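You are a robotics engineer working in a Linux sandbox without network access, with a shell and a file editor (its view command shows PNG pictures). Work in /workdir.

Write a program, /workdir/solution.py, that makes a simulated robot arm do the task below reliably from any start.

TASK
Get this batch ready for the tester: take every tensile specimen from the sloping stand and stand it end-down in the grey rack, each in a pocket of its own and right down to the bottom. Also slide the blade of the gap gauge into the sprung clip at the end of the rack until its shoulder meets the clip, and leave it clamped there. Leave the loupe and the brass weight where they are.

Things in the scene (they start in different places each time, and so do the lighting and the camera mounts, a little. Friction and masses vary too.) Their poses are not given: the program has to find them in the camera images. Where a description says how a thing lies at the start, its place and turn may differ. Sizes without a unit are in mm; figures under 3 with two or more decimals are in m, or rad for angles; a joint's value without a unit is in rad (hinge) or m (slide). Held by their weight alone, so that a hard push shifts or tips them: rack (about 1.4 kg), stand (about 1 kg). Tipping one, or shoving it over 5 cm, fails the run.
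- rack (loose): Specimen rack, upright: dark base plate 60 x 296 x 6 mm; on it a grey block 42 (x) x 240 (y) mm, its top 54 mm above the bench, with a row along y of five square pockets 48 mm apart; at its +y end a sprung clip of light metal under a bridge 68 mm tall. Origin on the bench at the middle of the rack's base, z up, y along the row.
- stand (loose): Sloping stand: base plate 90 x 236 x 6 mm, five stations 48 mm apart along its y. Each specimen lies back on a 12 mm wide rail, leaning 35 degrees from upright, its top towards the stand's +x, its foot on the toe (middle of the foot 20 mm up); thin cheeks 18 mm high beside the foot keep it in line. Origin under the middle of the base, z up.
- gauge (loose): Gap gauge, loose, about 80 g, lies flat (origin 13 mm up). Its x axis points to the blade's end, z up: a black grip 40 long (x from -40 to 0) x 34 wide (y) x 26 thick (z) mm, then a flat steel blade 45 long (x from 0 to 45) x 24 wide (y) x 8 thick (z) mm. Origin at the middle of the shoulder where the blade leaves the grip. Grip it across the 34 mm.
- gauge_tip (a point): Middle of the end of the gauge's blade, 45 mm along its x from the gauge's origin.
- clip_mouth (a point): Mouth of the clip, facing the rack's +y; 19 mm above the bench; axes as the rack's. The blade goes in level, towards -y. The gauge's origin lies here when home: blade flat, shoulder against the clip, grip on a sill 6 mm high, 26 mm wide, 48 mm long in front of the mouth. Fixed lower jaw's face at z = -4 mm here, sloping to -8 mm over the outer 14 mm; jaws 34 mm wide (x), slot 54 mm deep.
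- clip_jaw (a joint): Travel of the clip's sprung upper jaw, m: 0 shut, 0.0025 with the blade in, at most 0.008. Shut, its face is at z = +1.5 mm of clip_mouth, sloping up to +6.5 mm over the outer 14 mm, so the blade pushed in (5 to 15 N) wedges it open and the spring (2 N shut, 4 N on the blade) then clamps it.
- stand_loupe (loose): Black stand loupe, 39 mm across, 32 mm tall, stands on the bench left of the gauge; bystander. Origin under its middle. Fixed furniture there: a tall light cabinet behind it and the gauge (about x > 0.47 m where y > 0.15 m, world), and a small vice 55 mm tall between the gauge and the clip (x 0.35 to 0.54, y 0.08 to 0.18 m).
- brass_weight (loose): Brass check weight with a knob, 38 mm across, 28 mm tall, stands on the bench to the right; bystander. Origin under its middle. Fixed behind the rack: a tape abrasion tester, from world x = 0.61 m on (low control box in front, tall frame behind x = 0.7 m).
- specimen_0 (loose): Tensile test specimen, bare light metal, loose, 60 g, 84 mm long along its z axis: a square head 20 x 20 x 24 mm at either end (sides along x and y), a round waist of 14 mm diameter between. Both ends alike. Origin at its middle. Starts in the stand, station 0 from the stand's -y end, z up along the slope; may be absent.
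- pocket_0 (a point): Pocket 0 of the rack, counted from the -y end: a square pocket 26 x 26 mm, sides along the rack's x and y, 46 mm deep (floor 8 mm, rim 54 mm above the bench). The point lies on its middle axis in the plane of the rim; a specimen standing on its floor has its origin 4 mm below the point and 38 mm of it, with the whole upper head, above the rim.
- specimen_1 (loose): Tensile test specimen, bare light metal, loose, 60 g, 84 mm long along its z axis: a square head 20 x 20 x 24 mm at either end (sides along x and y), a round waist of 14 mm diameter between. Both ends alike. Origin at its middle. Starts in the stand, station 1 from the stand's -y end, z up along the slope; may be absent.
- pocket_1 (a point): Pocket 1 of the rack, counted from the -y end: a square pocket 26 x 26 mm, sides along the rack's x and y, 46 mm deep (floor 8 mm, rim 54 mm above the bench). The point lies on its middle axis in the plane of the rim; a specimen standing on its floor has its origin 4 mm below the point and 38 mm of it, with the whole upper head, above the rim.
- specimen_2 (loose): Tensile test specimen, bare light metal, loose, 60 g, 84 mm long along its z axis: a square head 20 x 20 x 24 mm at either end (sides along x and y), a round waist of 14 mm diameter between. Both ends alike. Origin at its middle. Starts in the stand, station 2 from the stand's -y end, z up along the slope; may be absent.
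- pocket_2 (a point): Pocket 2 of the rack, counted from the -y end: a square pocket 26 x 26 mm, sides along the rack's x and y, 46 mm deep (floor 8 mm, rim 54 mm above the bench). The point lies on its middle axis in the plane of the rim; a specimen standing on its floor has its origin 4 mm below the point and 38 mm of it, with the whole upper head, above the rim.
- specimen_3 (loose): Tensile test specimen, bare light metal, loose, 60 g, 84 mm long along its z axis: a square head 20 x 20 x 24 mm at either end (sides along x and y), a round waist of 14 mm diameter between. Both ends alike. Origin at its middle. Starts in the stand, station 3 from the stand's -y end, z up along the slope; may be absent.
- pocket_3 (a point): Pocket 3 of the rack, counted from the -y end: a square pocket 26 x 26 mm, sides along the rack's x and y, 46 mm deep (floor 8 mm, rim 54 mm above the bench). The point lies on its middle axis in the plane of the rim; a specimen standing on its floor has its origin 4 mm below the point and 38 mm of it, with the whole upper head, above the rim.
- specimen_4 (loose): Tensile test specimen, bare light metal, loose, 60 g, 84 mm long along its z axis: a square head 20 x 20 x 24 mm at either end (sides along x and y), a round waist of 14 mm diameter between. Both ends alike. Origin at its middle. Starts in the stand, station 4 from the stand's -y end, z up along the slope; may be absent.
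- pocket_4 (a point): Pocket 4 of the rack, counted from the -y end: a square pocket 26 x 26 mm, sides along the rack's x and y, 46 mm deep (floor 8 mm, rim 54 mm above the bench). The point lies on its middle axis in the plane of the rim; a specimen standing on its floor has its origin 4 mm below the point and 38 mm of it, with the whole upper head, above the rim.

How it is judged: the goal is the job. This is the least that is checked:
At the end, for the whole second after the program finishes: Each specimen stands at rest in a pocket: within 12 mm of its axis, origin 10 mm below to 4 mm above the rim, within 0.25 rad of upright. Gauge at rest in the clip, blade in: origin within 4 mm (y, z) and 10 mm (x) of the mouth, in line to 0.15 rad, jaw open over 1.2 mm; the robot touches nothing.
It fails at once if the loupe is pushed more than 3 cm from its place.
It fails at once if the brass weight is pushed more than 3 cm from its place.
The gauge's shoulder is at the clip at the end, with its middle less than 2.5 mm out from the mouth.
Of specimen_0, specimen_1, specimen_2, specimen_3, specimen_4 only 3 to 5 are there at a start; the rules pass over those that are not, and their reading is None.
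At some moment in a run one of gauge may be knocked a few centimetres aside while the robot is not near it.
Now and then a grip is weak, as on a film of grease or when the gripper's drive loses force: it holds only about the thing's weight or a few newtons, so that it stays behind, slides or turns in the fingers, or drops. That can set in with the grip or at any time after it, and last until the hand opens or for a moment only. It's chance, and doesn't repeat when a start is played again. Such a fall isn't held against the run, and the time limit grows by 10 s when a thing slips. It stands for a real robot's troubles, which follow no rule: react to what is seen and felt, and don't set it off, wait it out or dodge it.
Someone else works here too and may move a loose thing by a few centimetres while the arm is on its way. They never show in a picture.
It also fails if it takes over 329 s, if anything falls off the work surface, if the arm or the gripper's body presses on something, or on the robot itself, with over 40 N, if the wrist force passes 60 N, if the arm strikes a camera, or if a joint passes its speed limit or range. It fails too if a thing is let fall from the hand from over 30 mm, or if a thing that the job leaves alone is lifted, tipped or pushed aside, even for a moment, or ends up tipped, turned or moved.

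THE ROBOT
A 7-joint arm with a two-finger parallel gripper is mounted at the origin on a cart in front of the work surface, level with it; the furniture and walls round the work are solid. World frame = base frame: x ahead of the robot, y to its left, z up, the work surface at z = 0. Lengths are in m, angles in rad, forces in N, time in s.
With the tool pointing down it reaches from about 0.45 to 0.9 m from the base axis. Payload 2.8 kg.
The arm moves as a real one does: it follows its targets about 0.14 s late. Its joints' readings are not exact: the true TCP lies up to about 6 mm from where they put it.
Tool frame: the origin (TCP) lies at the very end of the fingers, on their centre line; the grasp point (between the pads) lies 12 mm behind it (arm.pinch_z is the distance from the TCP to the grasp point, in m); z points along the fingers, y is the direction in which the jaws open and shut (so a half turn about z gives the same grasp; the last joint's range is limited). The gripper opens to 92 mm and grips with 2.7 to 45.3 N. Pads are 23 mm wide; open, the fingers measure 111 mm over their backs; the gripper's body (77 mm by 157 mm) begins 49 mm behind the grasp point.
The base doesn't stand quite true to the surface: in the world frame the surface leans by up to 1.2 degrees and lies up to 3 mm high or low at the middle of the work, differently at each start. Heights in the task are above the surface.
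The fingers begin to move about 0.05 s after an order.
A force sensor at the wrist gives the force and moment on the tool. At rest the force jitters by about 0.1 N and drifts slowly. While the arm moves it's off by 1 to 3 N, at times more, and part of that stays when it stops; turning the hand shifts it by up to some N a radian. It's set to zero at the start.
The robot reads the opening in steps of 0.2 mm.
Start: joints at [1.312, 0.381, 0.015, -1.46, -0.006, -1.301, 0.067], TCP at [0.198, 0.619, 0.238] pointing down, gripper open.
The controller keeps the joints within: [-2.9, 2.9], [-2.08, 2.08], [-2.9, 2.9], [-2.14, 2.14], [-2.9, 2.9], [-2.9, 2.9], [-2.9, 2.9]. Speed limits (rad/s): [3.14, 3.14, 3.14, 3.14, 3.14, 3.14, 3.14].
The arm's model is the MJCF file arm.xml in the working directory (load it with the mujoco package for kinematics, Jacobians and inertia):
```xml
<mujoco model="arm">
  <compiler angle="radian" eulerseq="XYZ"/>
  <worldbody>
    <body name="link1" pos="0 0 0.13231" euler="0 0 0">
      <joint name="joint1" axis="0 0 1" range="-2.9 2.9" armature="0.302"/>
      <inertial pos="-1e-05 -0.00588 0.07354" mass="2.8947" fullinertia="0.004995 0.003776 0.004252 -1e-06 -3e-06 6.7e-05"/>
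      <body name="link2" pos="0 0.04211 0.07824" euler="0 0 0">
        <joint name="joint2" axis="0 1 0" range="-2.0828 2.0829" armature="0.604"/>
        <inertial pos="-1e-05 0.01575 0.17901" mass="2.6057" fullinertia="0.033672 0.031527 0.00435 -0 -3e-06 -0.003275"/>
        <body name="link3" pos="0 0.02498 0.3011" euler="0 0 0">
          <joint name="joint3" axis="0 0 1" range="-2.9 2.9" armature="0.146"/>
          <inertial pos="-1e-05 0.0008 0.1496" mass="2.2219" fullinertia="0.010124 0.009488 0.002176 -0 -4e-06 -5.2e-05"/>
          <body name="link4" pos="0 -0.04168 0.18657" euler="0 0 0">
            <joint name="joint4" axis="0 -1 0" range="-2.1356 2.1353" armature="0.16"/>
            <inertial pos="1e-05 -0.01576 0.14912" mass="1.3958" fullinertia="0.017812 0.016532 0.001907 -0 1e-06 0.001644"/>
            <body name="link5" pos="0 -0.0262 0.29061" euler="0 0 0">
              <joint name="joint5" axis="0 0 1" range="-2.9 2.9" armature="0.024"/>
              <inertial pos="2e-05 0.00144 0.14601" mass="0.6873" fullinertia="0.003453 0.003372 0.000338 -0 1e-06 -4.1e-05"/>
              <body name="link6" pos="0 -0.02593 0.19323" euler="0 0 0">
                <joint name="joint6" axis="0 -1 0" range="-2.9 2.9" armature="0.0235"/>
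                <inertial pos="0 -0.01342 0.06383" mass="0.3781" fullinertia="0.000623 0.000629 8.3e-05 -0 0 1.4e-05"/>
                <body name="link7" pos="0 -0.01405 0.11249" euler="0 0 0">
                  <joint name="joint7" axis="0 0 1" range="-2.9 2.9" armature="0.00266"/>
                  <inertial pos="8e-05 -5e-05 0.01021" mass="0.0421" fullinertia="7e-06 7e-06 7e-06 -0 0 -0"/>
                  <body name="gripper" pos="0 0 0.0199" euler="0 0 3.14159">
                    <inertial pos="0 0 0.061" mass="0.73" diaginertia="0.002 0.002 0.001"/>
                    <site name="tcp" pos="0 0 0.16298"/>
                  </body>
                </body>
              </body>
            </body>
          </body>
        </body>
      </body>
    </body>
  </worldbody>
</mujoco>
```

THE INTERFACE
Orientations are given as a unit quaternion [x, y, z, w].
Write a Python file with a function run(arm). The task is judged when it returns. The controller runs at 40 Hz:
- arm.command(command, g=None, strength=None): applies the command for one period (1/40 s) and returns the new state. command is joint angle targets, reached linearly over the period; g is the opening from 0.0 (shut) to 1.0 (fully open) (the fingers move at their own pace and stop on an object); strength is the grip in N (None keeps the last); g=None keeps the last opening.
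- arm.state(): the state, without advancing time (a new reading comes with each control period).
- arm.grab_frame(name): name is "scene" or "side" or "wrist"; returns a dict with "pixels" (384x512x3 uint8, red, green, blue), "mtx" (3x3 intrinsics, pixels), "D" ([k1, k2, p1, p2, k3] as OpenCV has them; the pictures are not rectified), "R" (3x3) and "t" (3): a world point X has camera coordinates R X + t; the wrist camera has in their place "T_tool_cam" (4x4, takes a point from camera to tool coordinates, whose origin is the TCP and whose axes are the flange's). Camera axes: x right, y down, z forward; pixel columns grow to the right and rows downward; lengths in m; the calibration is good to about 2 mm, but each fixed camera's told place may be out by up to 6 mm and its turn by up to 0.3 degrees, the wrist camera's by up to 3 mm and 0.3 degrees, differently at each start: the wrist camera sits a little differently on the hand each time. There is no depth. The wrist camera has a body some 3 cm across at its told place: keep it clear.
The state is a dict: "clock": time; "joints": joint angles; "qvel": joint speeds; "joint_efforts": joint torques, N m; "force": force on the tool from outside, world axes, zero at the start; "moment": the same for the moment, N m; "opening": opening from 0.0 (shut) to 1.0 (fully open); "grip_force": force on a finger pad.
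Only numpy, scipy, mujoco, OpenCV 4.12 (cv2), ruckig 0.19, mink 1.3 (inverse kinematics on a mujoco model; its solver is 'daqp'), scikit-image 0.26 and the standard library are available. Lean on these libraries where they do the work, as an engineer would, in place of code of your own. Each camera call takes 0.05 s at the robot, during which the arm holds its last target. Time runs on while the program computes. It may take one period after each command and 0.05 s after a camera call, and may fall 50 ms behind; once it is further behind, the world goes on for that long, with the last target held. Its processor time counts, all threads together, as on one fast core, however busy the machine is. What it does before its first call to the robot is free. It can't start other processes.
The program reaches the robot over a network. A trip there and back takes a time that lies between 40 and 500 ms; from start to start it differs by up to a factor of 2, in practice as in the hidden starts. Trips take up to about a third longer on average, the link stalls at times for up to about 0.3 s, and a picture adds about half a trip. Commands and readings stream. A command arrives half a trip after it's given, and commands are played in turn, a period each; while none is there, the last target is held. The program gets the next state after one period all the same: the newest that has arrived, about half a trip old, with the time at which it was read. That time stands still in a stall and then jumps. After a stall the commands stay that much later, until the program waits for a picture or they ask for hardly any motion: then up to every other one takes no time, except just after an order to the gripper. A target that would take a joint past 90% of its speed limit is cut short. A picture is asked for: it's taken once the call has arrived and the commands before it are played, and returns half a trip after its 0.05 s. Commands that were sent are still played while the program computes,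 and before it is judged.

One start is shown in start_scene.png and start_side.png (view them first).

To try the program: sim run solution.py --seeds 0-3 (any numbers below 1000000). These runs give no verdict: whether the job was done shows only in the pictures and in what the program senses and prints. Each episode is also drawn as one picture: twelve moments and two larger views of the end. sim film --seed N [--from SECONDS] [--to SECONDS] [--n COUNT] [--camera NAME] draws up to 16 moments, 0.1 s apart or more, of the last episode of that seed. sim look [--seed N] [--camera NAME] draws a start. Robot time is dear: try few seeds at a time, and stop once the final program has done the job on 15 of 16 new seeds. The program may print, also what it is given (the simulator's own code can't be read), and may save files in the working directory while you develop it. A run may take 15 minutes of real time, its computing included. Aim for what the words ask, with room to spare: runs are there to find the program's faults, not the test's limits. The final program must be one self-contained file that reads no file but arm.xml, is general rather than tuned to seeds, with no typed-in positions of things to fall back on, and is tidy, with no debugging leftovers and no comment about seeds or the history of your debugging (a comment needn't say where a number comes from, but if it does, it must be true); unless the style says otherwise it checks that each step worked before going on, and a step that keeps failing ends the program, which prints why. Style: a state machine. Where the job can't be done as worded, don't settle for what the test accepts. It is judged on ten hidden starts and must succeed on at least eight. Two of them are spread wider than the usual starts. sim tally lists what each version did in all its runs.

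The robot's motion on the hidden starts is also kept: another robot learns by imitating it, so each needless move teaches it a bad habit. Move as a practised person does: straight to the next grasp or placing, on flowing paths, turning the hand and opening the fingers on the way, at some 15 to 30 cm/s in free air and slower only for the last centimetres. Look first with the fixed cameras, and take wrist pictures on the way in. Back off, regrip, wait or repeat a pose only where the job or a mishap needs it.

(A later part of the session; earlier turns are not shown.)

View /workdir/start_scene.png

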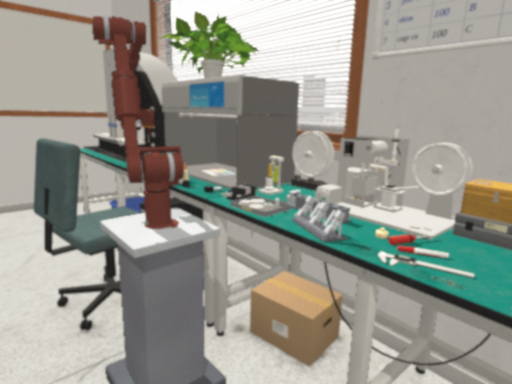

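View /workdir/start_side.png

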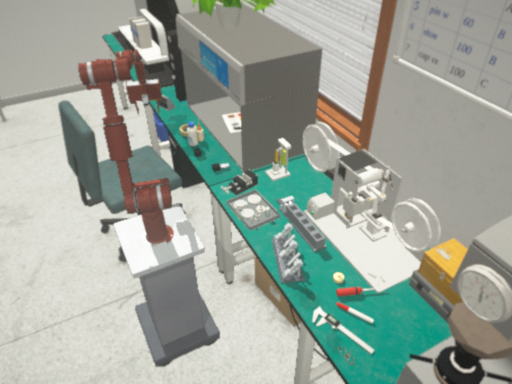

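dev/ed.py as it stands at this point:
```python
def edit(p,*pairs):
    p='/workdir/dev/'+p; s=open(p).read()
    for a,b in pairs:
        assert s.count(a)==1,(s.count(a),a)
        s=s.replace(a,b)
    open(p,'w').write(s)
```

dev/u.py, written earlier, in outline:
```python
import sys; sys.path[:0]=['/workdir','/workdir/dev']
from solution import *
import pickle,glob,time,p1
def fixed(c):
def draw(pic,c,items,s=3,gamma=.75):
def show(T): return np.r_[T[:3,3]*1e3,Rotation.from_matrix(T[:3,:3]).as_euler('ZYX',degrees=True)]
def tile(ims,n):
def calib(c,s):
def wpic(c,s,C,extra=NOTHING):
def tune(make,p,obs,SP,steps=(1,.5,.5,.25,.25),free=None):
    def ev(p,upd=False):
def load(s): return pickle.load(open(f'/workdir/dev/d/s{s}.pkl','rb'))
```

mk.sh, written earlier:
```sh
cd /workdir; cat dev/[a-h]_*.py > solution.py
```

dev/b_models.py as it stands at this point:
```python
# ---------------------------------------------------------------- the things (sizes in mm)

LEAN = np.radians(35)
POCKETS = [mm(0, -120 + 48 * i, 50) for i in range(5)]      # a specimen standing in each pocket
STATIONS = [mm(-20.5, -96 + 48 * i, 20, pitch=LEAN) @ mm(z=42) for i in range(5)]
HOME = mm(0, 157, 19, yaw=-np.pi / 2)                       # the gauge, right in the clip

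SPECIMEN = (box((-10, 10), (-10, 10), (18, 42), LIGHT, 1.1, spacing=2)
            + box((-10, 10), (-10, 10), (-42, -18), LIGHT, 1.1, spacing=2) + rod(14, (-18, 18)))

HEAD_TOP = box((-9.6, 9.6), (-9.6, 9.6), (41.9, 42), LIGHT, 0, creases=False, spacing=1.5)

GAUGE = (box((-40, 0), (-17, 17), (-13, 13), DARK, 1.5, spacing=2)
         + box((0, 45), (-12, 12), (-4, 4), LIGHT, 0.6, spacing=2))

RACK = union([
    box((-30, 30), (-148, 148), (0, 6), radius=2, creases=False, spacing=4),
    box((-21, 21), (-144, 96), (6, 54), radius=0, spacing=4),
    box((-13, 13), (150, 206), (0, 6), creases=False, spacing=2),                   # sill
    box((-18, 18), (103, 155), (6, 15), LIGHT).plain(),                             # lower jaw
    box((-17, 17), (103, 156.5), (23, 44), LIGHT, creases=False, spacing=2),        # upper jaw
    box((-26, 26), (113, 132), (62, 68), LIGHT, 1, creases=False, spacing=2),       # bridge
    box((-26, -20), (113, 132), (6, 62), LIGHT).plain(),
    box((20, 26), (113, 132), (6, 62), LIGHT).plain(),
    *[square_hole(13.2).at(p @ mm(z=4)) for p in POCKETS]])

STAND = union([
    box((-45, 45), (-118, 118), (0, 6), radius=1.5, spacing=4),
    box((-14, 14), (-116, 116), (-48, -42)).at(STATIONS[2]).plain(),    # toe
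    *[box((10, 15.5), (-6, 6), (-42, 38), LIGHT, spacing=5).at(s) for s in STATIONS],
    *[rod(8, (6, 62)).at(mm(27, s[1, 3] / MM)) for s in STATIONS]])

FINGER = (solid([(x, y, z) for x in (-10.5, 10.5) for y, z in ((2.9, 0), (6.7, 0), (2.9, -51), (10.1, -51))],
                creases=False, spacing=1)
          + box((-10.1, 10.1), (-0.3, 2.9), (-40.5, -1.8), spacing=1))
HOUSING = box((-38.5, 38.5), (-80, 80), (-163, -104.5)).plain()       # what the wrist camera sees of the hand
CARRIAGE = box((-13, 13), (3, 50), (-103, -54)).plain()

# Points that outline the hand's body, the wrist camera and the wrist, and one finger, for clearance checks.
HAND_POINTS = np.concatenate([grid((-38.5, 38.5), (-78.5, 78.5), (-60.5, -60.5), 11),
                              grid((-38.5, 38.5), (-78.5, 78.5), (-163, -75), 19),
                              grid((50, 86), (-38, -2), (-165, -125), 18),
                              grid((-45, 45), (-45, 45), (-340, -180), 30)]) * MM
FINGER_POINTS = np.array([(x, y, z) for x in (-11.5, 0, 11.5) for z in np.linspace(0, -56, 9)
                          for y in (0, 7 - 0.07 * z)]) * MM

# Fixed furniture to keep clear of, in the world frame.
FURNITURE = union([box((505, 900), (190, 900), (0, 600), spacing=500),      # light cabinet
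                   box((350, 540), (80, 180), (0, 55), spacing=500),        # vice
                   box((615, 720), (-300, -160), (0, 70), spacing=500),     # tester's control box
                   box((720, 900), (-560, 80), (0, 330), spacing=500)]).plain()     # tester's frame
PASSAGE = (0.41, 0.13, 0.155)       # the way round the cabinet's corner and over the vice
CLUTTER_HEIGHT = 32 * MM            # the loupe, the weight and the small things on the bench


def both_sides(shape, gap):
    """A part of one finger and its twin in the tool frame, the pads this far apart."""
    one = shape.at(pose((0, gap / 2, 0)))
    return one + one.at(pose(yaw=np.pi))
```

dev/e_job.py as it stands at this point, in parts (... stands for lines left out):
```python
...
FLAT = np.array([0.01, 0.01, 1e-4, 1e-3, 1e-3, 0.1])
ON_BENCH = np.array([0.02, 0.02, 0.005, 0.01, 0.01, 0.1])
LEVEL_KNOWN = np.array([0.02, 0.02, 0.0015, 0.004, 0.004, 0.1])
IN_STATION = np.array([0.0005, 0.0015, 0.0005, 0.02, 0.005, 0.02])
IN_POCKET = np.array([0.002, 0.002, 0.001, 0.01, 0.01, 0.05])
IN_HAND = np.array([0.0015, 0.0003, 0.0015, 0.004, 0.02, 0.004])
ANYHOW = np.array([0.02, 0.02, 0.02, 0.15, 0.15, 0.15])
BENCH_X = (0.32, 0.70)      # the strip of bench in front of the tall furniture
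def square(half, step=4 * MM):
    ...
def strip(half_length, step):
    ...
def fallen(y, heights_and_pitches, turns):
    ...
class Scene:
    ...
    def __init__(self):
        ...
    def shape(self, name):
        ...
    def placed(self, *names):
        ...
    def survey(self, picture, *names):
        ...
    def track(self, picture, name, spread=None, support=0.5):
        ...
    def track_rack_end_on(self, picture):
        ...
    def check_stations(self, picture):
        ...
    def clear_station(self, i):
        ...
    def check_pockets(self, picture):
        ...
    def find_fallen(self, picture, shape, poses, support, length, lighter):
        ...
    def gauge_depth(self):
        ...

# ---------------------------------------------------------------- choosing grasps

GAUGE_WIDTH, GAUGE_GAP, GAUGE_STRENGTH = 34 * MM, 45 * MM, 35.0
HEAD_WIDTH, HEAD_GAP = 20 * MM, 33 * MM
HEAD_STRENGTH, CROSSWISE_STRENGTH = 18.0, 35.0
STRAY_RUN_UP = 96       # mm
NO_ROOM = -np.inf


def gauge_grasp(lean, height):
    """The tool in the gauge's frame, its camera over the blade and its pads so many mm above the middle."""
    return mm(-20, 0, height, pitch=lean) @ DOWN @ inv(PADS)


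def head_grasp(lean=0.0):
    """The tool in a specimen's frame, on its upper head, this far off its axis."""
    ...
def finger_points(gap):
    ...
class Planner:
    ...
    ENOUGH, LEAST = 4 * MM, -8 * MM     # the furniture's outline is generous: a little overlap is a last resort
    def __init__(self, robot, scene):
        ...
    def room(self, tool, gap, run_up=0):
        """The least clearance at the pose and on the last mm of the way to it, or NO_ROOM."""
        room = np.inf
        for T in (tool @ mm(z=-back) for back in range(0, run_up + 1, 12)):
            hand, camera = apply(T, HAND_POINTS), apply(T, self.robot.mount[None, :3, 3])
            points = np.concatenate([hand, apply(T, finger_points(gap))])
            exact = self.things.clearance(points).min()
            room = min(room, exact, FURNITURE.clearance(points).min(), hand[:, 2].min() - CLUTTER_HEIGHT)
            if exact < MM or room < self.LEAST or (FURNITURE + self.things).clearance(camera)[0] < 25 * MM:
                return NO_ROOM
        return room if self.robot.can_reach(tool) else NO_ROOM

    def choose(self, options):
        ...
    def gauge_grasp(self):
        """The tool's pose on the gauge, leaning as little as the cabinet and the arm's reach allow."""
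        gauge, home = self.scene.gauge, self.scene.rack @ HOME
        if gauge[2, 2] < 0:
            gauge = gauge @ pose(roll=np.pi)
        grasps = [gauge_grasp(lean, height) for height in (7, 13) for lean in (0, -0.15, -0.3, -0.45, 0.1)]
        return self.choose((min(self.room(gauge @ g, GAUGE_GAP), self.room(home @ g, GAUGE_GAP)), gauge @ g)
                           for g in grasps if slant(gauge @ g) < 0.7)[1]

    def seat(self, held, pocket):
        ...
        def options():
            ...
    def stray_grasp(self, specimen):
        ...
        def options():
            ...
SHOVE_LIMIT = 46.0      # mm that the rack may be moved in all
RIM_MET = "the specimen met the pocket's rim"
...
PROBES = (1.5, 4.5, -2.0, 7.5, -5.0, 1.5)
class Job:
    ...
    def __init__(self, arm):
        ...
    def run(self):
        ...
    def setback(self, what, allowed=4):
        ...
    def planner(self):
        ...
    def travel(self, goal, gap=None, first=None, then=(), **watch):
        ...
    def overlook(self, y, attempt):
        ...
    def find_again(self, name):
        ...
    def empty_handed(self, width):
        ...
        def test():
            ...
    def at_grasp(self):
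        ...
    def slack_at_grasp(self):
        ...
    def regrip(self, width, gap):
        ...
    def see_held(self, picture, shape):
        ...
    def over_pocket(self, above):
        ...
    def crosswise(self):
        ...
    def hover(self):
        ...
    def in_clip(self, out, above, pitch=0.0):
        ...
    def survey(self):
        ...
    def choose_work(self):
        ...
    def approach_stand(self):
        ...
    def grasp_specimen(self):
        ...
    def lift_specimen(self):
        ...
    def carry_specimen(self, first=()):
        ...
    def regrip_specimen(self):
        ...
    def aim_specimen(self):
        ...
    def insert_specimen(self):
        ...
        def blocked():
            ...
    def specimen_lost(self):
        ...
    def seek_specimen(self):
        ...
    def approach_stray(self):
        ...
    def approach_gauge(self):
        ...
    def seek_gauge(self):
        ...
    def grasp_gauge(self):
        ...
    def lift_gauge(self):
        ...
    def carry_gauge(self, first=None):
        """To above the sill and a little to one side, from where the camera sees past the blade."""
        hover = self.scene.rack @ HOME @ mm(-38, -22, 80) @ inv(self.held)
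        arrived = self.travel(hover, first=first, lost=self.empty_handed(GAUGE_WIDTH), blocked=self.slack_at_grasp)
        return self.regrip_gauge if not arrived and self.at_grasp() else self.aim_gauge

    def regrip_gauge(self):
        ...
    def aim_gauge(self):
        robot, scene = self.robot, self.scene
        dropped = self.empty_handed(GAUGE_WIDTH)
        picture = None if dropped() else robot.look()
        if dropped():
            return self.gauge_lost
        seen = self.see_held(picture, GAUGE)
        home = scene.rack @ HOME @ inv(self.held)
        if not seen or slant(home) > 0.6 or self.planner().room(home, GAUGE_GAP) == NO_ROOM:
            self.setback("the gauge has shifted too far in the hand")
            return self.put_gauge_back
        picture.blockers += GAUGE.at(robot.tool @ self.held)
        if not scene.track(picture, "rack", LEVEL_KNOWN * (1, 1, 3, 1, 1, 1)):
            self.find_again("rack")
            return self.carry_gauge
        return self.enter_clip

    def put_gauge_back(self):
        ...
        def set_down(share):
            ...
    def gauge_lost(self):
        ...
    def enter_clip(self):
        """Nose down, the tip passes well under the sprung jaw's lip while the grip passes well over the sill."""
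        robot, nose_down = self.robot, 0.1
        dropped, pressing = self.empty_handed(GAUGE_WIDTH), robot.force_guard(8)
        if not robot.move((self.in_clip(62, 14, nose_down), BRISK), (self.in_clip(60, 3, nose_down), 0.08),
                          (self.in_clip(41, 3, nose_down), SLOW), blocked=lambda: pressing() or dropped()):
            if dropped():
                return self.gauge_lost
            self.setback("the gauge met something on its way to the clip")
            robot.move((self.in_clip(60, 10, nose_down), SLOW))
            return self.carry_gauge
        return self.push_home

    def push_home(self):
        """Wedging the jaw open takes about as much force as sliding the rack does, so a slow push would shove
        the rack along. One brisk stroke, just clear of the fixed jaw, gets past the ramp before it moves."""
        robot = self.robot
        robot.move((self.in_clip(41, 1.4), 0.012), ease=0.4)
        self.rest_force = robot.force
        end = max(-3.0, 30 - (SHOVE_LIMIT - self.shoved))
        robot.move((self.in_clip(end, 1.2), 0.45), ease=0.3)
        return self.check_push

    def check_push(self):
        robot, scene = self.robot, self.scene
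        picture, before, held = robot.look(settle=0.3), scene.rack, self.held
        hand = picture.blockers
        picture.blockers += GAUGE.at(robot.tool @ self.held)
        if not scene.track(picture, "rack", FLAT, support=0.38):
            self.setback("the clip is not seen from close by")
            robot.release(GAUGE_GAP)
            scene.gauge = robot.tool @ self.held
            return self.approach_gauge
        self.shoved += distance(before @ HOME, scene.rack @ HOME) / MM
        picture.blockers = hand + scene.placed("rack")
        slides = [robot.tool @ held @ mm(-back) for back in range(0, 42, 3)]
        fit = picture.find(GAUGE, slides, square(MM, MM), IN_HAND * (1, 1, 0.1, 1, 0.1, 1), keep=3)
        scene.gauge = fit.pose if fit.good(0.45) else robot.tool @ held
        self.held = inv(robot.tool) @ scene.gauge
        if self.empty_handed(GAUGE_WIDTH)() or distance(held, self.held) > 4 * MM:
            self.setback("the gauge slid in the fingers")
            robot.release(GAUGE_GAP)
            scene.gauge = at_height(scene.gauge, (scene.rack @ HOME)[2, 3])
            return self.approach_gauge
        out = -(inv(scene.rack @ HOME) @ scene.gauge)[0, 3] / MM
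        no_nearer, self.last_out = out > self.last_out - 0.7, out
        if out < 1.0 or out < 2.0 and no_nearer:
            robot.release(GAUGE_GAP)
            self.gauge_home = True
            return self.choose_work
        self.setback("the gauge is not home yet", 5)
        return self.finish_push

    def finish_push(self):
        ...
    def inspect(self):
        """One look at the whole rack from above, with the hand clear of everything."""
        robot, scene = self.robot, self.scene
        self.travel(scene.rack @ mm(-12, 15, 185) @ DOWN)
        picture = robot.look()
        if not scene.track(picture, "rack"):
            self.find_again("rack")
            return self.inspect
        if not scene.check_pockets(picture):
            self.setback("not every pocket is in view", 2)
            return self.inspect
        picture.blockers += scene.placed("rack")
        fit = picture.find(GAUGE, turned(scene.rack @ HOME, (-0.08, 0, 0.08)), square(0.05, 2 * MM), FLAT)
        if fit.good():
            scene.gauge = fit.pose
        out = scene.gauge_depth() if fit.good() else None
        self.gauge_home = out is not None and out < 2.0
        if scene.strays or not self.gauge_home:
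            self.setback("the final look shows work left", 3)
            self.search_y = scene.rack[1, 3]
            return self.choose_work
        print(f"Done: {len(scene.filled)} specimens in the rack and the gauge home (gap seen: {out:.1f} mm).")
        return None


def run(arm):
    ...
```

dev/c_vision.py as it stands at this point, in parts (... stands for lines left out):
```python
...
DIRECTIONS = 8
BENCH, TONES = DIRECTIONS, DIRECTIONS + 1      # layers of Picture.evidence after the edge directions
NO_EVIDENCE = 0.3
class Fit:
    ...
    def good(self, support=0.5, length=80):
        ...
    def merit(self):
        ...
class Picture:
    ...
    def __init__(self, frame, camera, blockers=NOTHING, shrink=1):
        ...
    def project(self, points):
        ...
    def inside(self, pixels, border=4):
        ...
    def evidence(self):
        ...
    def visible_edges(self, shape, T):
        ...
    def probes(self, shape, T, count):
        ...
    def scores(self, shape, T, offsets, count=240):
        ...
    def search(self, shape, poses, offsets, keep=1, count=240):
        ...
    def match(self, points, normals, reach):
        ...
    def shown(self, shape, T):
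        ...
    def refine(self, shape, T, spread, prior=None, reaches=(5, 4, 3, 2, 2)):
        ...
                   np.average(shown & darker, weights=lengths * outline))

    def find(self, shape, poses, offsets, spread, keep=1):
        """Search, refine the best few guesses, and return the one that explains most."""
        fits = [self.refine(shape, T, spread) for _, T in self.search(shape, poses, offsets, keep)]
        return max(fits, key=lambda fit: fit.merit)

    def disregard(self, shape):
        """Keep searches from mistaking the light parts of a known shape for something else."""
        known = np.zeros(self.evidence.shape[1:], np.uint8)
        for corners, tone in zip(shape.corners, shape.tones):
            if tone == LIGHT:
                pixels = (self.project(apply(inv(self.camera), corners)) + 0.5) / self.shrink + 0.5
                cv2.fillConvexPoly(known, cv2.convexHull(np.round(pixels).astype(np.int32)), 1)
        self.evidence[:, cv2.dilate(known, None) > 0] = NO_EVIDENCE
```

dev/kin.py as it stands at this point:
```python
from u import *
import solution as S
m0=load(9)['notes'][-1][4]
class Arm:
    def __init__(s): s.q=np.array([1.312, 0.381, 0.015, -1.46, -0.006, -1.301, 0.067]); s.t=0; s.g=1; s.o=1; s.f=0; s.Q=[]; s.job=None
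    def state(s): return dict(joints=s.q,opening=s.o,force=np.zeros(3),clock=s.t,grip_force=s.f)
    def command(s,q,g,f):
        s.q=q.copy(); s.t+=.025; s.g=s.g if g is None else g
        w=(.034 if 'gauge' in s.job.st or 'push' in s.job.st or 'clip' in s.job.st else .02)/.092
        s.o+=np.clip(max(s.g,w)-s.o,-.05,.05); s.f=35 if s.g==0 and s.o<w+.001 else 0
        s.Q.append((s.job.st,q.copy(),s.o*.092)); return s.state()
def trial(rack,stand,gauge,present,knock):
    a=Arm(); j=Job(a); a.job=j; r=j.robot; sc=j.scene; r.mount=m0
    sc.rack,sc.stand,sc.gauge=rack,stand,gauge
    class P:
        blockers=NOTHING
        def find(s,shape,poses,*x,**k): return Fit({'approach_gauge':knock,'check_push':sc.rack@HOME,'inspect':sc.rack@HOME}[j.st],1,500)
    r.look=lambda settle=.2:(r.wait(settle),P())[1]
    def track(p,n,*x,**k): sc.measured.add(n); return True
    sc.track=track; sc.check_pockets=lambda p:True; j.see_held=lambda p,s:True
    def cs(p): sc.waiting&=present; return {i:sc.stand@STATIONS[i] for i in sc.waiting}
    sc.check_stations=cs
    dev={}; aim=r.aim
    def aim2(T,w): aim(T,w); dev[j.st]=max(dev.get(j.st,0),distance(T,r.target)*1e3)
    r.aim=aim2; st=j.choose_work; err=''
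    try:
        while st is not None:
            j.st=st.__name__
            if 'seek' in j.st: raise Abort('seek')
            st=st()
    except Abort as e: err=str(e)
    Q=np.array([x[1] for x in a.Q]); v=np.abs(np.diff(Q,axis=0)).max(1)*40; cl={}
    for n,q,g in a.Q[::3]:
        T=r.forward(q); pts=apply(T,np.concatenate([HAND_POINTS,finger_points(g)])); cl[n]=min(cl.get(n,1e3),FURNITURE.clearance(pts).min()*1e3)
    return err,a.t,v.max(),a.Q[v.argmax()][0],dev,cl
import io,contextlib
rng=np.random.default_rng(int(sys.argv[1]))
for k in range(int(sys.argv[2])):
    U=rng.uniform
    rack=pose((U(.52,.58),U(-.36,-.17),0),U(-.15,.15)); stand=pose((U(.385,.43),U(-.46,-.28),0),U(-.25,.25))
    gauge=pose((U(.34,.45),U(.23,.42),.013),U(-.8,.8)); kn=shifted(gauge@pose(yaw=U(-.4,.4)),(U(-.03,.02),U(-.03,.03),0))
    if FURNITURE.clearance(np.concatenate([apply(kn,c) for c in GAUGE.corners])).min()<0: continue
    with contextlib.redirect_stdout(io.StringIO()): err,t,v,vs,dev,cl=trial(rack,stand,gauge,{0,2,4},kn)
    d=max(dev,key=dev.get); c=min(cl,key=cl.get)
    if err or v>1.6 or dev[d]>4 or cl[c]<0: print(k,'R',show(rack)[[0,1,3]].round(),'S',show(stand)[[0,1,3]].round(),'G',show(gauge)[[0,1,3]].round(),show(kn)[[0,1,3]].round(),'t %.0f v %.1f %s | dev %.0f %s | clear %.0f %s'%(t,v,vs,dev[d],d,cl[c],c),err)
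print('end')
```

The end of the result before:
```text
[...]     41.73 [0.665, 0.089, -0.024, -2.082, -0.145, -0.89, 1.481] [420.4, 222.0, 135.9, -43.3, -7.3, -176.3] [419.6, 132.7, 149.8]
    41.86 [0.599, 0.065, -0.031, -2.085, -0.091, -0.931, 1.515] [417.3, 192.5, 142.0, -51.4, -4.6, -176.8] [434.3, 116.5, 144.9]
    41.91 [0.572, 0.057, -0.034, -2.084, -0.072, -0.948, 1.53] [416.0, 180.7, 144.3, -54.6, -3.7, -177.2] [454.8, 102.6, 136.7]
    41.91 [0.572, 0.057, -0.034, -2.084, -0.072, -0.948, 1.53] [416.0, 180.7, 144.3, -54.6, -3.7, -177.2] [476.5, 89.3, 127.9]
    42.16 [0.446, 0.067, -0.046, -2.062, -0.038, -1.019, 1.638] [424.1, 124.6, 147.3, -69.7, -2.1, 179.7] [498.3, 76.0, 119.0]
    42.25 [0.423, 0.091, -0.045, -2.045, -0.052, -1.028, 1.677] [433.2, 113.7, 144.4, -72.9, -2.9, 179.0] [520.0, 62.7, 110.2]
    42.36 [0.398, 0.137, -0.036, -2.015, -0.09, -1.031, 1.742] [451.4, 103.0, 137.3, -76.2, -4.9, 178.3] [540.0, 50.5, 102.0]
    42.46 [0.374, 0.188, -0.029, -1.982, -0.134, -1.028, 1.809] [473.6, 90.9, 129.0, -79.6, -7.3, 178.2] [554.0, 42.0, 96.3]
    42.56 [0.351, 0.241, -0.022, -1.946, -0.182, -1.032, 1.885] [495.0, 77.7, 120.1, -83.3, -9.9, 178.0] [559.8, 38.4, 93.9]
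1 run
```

```bash
cd /workdir && python - <<'E'
import mujoco,numpy as np
np.set_printoptions(precision=0,suppress=True)
m=mujoco.MjModel.from_xml_path('arm.xml'); D=mujoco.MjData(m)
a=np.array([0.374, 0.188, -0.029, -1.982, -0.134, -1.028, 1.809]);b=np.array([0.351, 0.241, -0.022, -1.946, -0.182, -1.032, 1.885])
for k in (0,1,2):
    D.qpos[:]=b+k*(b-a); mujoco.mj_forward(m,D); print(k,D.xpos[4:8]*1e3,D.site_xpos*1e3,(D.xaxis[5]*100))
E
grep -n -i "light_booth" -r dev/*.txt | head; sim film --seed 100 --from 42.2 --to 42.7 --n 2 --camera scene
```

```text
0 [[100.  64. 684.]
 [333. 115. 517.]
 [493. 142. 409.]
 [497. 110. 300.]] [[495.  78. 120.]] [ 42. -90.  15.]
1 [[125.  69. 677.]
 [356. 116. 506.]
 [516. 141. 396.]
 [520. 104. 289.]] [[516.  64. 111.]] [ 43. -88.  19.]
2 [[150.  74. 669.]
 [379. 116. 493.]
 [538. 138. 382.]
 [541.  97. 277.]] [[537.  50. 100.]] [ 44. -87.  22.]
1:seed 100: stopped at 42.66 s: the arm or the gripper's body pressed on something with over 40 N (arm wrist1 on light_booth_c3) (42.66 s, 1.77 s of it while the program computed)
picture: /workdir/pics/part_3_100.png
```

```bash
cd /workdir && python - <<'E'
import sys; sys.path.insert(0,'dev')
from ed import edit
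edit('b_models.py',
("""FURNITURE = union([box((505, 900), (190, 900), (0, 600), spacing=500),      # light cabinet
                   box((350, 540), (80, 180), (0, 55), spacing=500),        # vice
                   box((615, 720), (-300, -160), (0, 70), spacing=500),     # tester's control box
                   box((720, 900), (-560, 80), (0, 330), spacing=500)]).plain()     # tester's frame
""","""FURNITURE = union(box(*sides, spacing=500).plain() for sides in [
    ((505, 900), (190, 900), (0, 600)),     # light cabinet
    ((355, 455), (560, 635), (0, 135)),     # bottles
    ((350, 540), (80, 180), (0, 55)),       # vice
    ((622, 670), (110, 160), (0, 150)),     # cup on the tube holder
    ((675, 705), (88, 180), (0, 180)),      # tube holder
    ((615, 720), (-300, -160), (0, 70)),    # tester's control box
    ((720, 900), (-560, 80), (0, 330))])    # tester's frame
"""))
E
sh dev/mk.sh; cat > dev/t25.py <<'E'
from u import *
ims=[]
for s,k in ((804,9),(814,22),(816,9),(0,-1)):
    L=load(s); n,c,st,name=L['frames'][k]; pic=wpic(c,st,L['notes'][-1][4]); sc=2; im=draw(pic,c,[],sc)
    for C in FURNITURE.corners:
        for a in C:
            for b in C:
                if (np.abs(a-b)>1e-6).sum()==1:
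                    p=apply(inv(pic.camera),np.linspace(a,b,200)); p=p[p[:,2]>.03]
                    for q in pic.project(p): 
                        if abs(q).max()<2000: cv2.circle(im,tuple(int(v) for v in (q+.5)*sc),1,(0,0,255),-1)
    ims.append(im[:640])
cv2.imwrite('dev/o.png',tile(ims,2))
E
python dev/t25.py
```

View /workdir/dev/o.png

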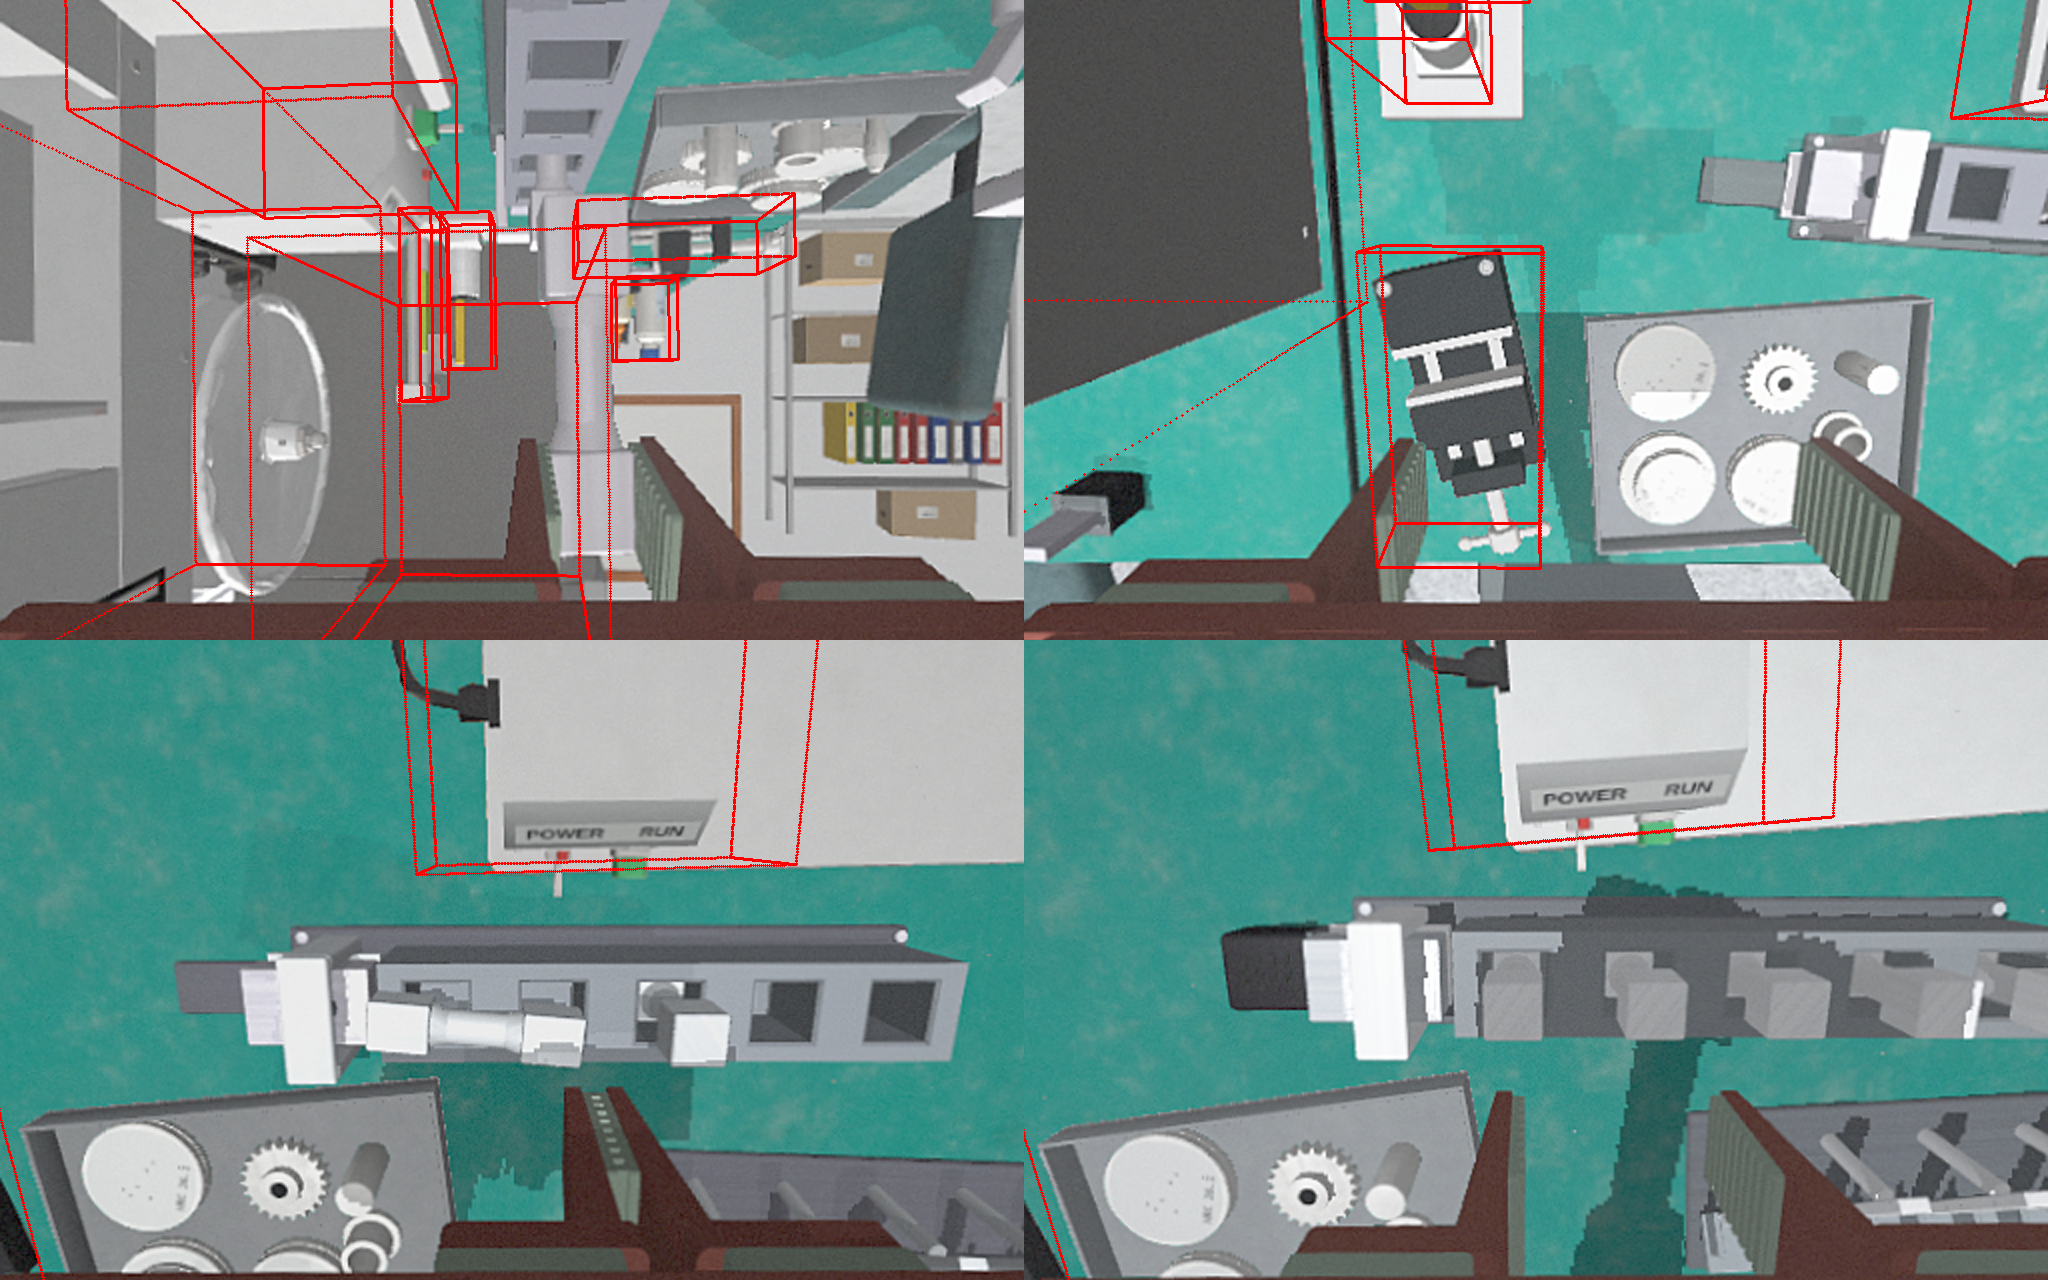

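```bash
cd /workdir && python - <<'E'
import sys; sys.path.insert(0,'dev')
from ed import edit
edit('b_models.py',
("    ((615, 720), (-300, -160), (0, 70)),    # tester's control box\n",
"    ((612, 725), (-280, -183), (0, 55)),    # tester's control box\n    ((630, 725), (-280, -183), (55, 88)),   # its top, behind the sloping front\n"),
("grid((-45, 45), (-45, 45), (-340, -180), 30)]) * MM","grid((-40, 40), (-40, 40), (-340, -180), 27)]) * MM"),
("""# Fixed furniture to keep""","""WRIST, WRIST_ASIDE, WRIST_RADIUS = mm(z=-295), 45 * MM, 40 * MM     # the forearm ends left of the tool's axis

# Fixed furniture to keep"""))
edit('e_job.py',
("""            exact = self.things.clearance(points).min()
            room = min(room, exact, FURNITURE.clearance(points).min(), hand[:, 2].min() - CLUTTER_HEIGHT)
            if exact < MM or room < self.LEAST or (FURNITURE + self.things).clearance(camera)[0] < 25 * MM:
                return NO_ROOM
        return room if self.robot.can_reach(tool) else NO_ROOM
""","""            wrist = (T @ WRIST)[None, :3, 3]
            forearm = wrist + WRIST_ASIDE * unit(np.cross(UP, wrist))
            exact = self.things.clearance(points).min()
            room = min(room, exact, FURNITURE.clearance(points).min(), hand[:, 2].min() - CLUTTER_HEIGHT,
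                       FURNITURE.clearance(forearm)[0] - WRIST_RADIUS)
            camera_safe = FURNITURE.clearance(camera)[0] > 20 * MM and self.things.clearance(camera)[0] > 25 * MM
            if exact < MM or room < self.LEAST or not camera_safe:
                return NO_ROOM
        return room if self.robot.can_reach(tool) else NO_ROOM

    def room_at_clip(self, grasp):
        \"\"\"The room all along the gauge's way into the clip, with the tool at this pose on it.\"\"\"
        way = [CLIP_VIEW, mm(-60, 0, 3, pitch=NOSE_DOWN), mm(-41), mm()]
        return min(self.room(self.scene.rack @ HOME @ gauge @ grasp, GAUGE_GAP) for gauge in way)
"""),
("""        gauge, home = self.scene.gauge, self.scene.rack @ HOME
""","""        gauge = self.scene.gauge
"""),
("""        grasps = [gauge_grasp(lean, height) for height in (7, 13) for lean in (0, -0.15, -0.3, -0.45, 0.1)]
        return self.choose((min(self.room(gauge @ g, GAUGE_GAP), self.room(home @ g, GAUGE_GAP)), gauge @ g)
                           for g in grasps if slant(gauge @ g) < 0.7)[1]
""","""        grasps = [gauge_grasp(lean, height) for height in (7, 13) for lean in (*np.arange(8) * -0.06, 0.1)]
        rooms = ((self.room(gauge @ g, GAUGE_GAP), g) for g in grasps if slant(gauge @ g) < 0.7)
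        return self.choose((min(room, self.room_at_clip(g)), gauge @ g) for room, g in rooms if room > NO_ROOM)[1]
"""),
("""NO_ROOM = -np.inf
""","""NO_ROOM = -np.inf
CLIP_VIEW = mm(-38, -22, 80)    # the gauge, from home: over the sill and aside, so the camera sees past the blade
NOSE_DOWN = 0.1                 # rad, as the blade enters
"""),
("""        \"\"\"To above the sill and a little to one side, from where the camera sees past the blade.\"\"\"
        hover = self.scene.rack @ HOME @ mm(-38, -22, 80) @ inv(self.held)
""","""        hover = self.scene.rack @ HOME @ CLIP_VIEW @ inv(self.held)
"""),
("self.planner().room(home, GAUGE_GAP) == NO_ROOM:","self.planner().room_at_clip(inv(self.held)) == NO_ROOM:"),
("        robot, nose_down = self.robot, 0.1\n","        robot = self.robot\n"),
("""        slides = [robot.tool @ held @ mm(-back) for back in range(0, 42, 3)]
        fit = picture.find(GAUGE, slides, square(MM, MM), IN_HAND * (1, 1, 0.1, 1, 0.1, 1), keep=3)
""","""        slides = [robot.tool @ held @ mm(-back) for back in range(0, 42, 3)]
        fit = picture.confirm(GAUGE, robot.tool @ held, slides, square(MM, MM), IN_HAND * (1, 1, 0.1, 1, 0.1, 1))
"""),
("""        fit = picture.find(GAUGE, turned(scene.rack @ HOME, (-0.08, 0, 0.08)), square(0.05, 2 * MM), FLAT)
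""","""        fit = picture.confirm(GAUGE, scene.gauge, turned(scene.gauge, (-0.08, 0, 0.08)), square(0.05, 2 * MM), FLAT)
"""),
("""        self.travel(scene.rack @ mm(-12, 15, 185) @ DOWN)
""","""        in_rack = inv(scene.rack) @ scene.gauge
        self.travel(scene.rack @ mm(-12, 15, 185) @ DOWN)
"""),
("""        picture.blockers += scene.placed("rack")
        fit = picture.confirm""","""        picture.blockers += scene.placed("rack")
        scene.gauge = scene.rack @ at_height(in_rack, HOME[2, 3])
        fit = picture.confirm"""),
)
s=open('dev/e_job.py').read().replace('nose_down','NOSE_DOWN'); open('dev/e_job.py','w').write(s)
edit('c_vision.py',("""    def disregard(self""","""    def confirm(self, shape, expected, poses, offsets, spread):
        \"\"\"The fit at the expected pose, unless a search finds one that the picture supports clearly better.\"\"\"
        fit, other = self.refine(shape, expected, spread), self.find(shape, poses, offsets, spread, keep=3)
        return other if other.good() and other.support > fit.support + 0.1 else fit

    def disregard(self"""))
E
sh dev/mk.sh; cat > dev/t26.py <<'E'
from u import *
for s in (102,7,9,10,817,805,0,1,2,3):
    for k,c,st,a,b,m in views(s,'check_push'):
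        X=p1.fk(st['joints']); sc=Scene(); sc.filled=b['filled']; sc.rack=b['rack']; pic=wpic(c,st,m,sc.placed('rack')); E=X@a['held']; sp=IN_HAND*(1,1,.1,1,.1,1)
        f=pic.refine(GAUGE,E,sp); g=pic.find(GAUGE,[E@mm(-x) for x in range(0,42,3)],square(MM,MM),sp,keep=3)
        o=lambda T:-show(inv(b['rack']@HOME)@T)[0]
        print(s,k,'push  expected %.1f  fit %.1f %.2f/%d  search %.1f %.2f/%d'%(o(E),o(f.pose),f.support,f.length,o(g.pose),g.support,g.length))
    for k,c,st,a,b,m in views(s,'inspect'):
        sc=Scene(); sc.filled=b['filled']; sc.rack=b['rack']; pic=wpic(c,st,m,sc.placed('rack')); E=b['rack']@at_height(inv(a['rack'])@a['gauge'],.019)
        f=pic.refine(GAUGE,E,FLAT); g=pic.find(GAUGE,turned(E,(-.08,0,.08)),square(.05,.002),FLAT,keep=3); o=lambda T:-show(inv(b['rack']@HOME)@T)[0]
        print(s,k,'   inspect expected %.1f  fit %.1f %.2f/%d  search %.1f %.2f/%d'%(o(E),o(f.pose),f.support,f.length,o(g.pose),g.support,g.length)); break
E
python dev/t26.py
sed -i 's/        def find(s,shape,poses,\*x,\*\*k): \(.*\)/        def find(s,shape,poses,*x,**k): \1\n        confirm=find/; s/cl\[n\]=min(cl.get(n,1e3),FURNITURE.clearance(pts).min()\*1e3)/w=(T@WRIST)[None,:3,3]; cl[n]=min(cl.get(n,1e3),FURNITURE.clearance(pts).min()*1e3,FURNITURE.clearance(w+.045*unit(np.cross(UP,w)))[0]*1e3-40)/; s/v>1.6 or/v>2 or/; s/cl\[c\]<0/cl[c]<-3/;s/U(-.36,-.17)/U(-.35,-.15)/' dev/kin.py; (for i in 1 2 3 4; do python dev/kin.py $i 40 > /tmp/k$i & done; wait); cat /tmp/k[1-4]
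```

```text
102 11 push  expected 0.5  fit 0.4 0.84/82  search 5.8 0.92/110
102 13 push  expected -0.4  fit -0.4 0.94/68  search 8.5 0.78/116
102 15 push  expected -0.9  fit -0.9 1.00/64  search 8.0 0.78/143
102 17 push  expected -0.9  fit -0.9 1.00/62  search 4.1 0.80/105
102 19 push  expected -1.4  fit -1.4 0.95/72  search 8.6 0.62/96
7 11 push  expected -1.4  fit -0.0 0.69/96  search 39.4 0.94/159
7 14 push  expected 12.4  fit 12.7 0.72/448  search 12.7 0.72/448
7 15 push  expected 0.1  fit 0.3 0.71/251  search 0.3 0.71/251
7 16    inspect expected 0.3  fit -0.9 0.97/134  search -0.9 0.98/134
9 13 push  expected -3.9  fit -6.0 0.71/61  search 33.0 0.57/121
9 15 push  expected -0.3  fit 0.5 0.93/161  search 0.5 0.93/161
9 16    inspect expected 0.5  fit -0.9 0.91/97  search -0.9 0.89/115
10 11 push  expected 0.5  fit 0.6 0.77/249  search 0.6 0.77/249
10 12    inspect expected 0.6  fit -1.3 0.94/127  search -1.3 0.94/127
817 27 push  expected -0.6  fit -0.5 0.72/271  search -0.5 0.73/271
817 28    inspect expected -0.5  fit -2.0 0.90/133  search -2.0 0.92/133
805 24 push  expected 0.6  fit 0.3 0.75/220  search 0.3 0.75/220
805 25    inspect expected 0.3  fit -1.0 0.91/135  search -1.0 0.93/135
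0 15 push  expected -0.9  fit -0.8 0.92/191  search -0.8 0.92/191
0 16    inspect expected -0.8  fit -1.6 0.93/158  search -1.6 0.93/158
1 13 push  expected -0.2  fit -0.0 0.75/247  search -0.0 0.75/247
1 14    inspect expected -0.0  fit -1.6 0.89/151  search -1.5 0.90/151
2 9 push  expected -0.6  fit -0.7 0.94/161  search -0.7 0.94/161
2 10    inspect expected -0.7  fit -1.6 0.90/150  search -1.6 0.91/150
3 12 push  expected 0.7  fit 1.1 0.93/154  search 1.1 0.93/154
3 13 push  expected 1.1  fit 1.4 0.90/158  search 1.4 0.90/158
3 14 push  expected 1.3  fit 1.1 0.93/160  search 1.1 0.93/160
3 15 push  expected 1.1  fit 1.0 0.92/156  search 1.0 0.92/156
3 16 push  expected 1.2  fit 1.3 0.90/158  search 1.3 0.90/158
3 17 push  expected 1.0  fit 0.9 0.93/153  search 0.9 0.93/153
3 18    inspect expected 0.9  fit -0.7 0.77/146  search -0.7 0.78/146
13 R [ 531. -272.   -5.] S [ 423. -390.   14.] G [409. 362.   2.] [399. 388.  -7.] t 36 v 1.4 inspect | dev 0 lift_gauge | clear -4 grasp_specimen 
14 R [ 532. -152.    4.] S [ 401. -345.   -3.] G [382. 326. -44.] [401. 313. -45.] t 22 v 1.1 lift_specimen | dev 0 lift_specimen | clear 20 grasp_specimen seek
22 R [ 570. -338.   -7.] S [ 428. -324.   -5.] G [355. 303. -15.] [345. 278.   2.] t 35 v 2.2 approach_gauge | dev 4 approach_gauge | clear -5 check_push 
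30 R [ 570. -340.    6.] S [ 422. -294.    5.] G [358. 314.  -6.] [347. 325.   1.] t 36 v 2.2 approach_gauge | dev 2 approach_gauge | clear -2 inspect 
end
8 R [ 551. -349.   -6.] S [ 394. -381.   -6.] G [407. 284.  38.] [380. 267.  59.] t 36 v 1.7 lift_gauge | dev 0 lift_gauge | clear -5 check_push 
12 R [ 532. -298.   -1.] S [ 422. -439.   13.] G [444. 276.  13.] [449. 252.   6.] t 35 v 1.5 inspect | dev 0 lift_gauge | clear -4 grasp_specimen 
15 R [ 564. -174.   -7.] S [ 394. -448.    9.] G [446. 233.  27.] [461. 219.  37.] t 37 v 1.5 inspect | dev 0 lift_gauge | clear -7 lift_gauge 
18 R [ 574. -159.   -6.] S [ 392. -382.    3.] G [449. 413.  45.] [449. 409.  33.] t 37 v 1.4 inspect | dev 0 lift_gauge | clear -9 lift_gauge 
19 R [ 534. -337.   -6.] S [ 401. -444.  -10.] G [345. 348.  -1.] [341. 344. -12.] t 36 v 2.2 lift_gauge | dev 9 lift_gauge | clear 5 check_push 
end
11 R [ 555. -329.   -1.] S [ 403. -333.  -12.] G [359. 327.  -9.] [345. 309.  -1.] t 35 v 2.2 approach_gauge | dev 1 approach_gauge | clear -3 inspect 
25 R [ 553. -304.   -5.] S [ 430. -458.    5.] G [437. 274. -41.] [423. 272. -46.] t 35 v 1.4 inspect | dev 0 inspect | clear -4 grasp_specimen 
26 R [ 546. -162.   -7.] S [ 427. -452.   13.] G [377. 368. -46.] [381. 376. -48.] t 37 v 1.5 inspect | dev 0 lift_gauge | clear -8 grasp_specimen 
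27 R [ 568. -319.   -2.] S [ 413. -455.   10.] G [386. 277. -25.] [358. 261. -19.] t 36 v 2.1 lift_gauge | dev 0 lift_gauge | clear 2 grasp_specimen 
29 R [ 538. -281.    5.] S [ 428. -445.  -12.] G [424. 324.  -7.] [432. 298.  -1.] t 36 v 1.4 inspect | dev 0 lift_gauge | clear -4 grasp_specimen 
end
5 R [ 550. -159.    7.] S [ 403. -405.    9.] G [352. 305.  35.] [333. 279.  54.] t 36 v 1.7 lift_gauge | dev 0 lift_gauge | clear -5 enter_clip 
12 R [ 570. -152.    4.] S [ 423. -389.    7.] G [382. 407.  25.] [392. 381.  20.] t 23 v 0.9 lift_specimen | dev 0 approach_stand | clear -0 grasp_specimen seek
15 R [ 576. -346.    8.] S [ 393. -309.   -6.] G [383. 255. -42.] [391. 233. -31.] t 36 v 2.2 lift_gauge | dev 2 lift_gauge | clear 1 inspect 
18 R [ 528. -189.   -4.] S [ 406. -317.   -4.] G [437. 327.  41.] [457. 340.  53.] t 25 v 1.2 approach_stand | dev 0 approach_gauge | clear 5 approach_gauge seek
20 R [ 535. -165.   -3.] S [ 387. -431.    9.] G [359. 278.  45.] [361. 280.  42.] t 37 v 1.6 lift_gauge | dev 0 lift_gauge | clear -4 enter_clip 
30 R [ 561. -172.   -8.] S [ 430. -376.   11.] G [346. 284.   5.] [363. 273.   8.] t 35 v 1.4 inspect | dev 0 lift_gauge | clear -8 grasp_specimen 
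32 R [ 550. -338.    0.] S [ 391. -452.   12.] G [369. 243. -45.] [381. 258. -28.] t 36 v 2.2 approach_gauge | dev 2 approach_gauge | clear 4 inspect 
end
```

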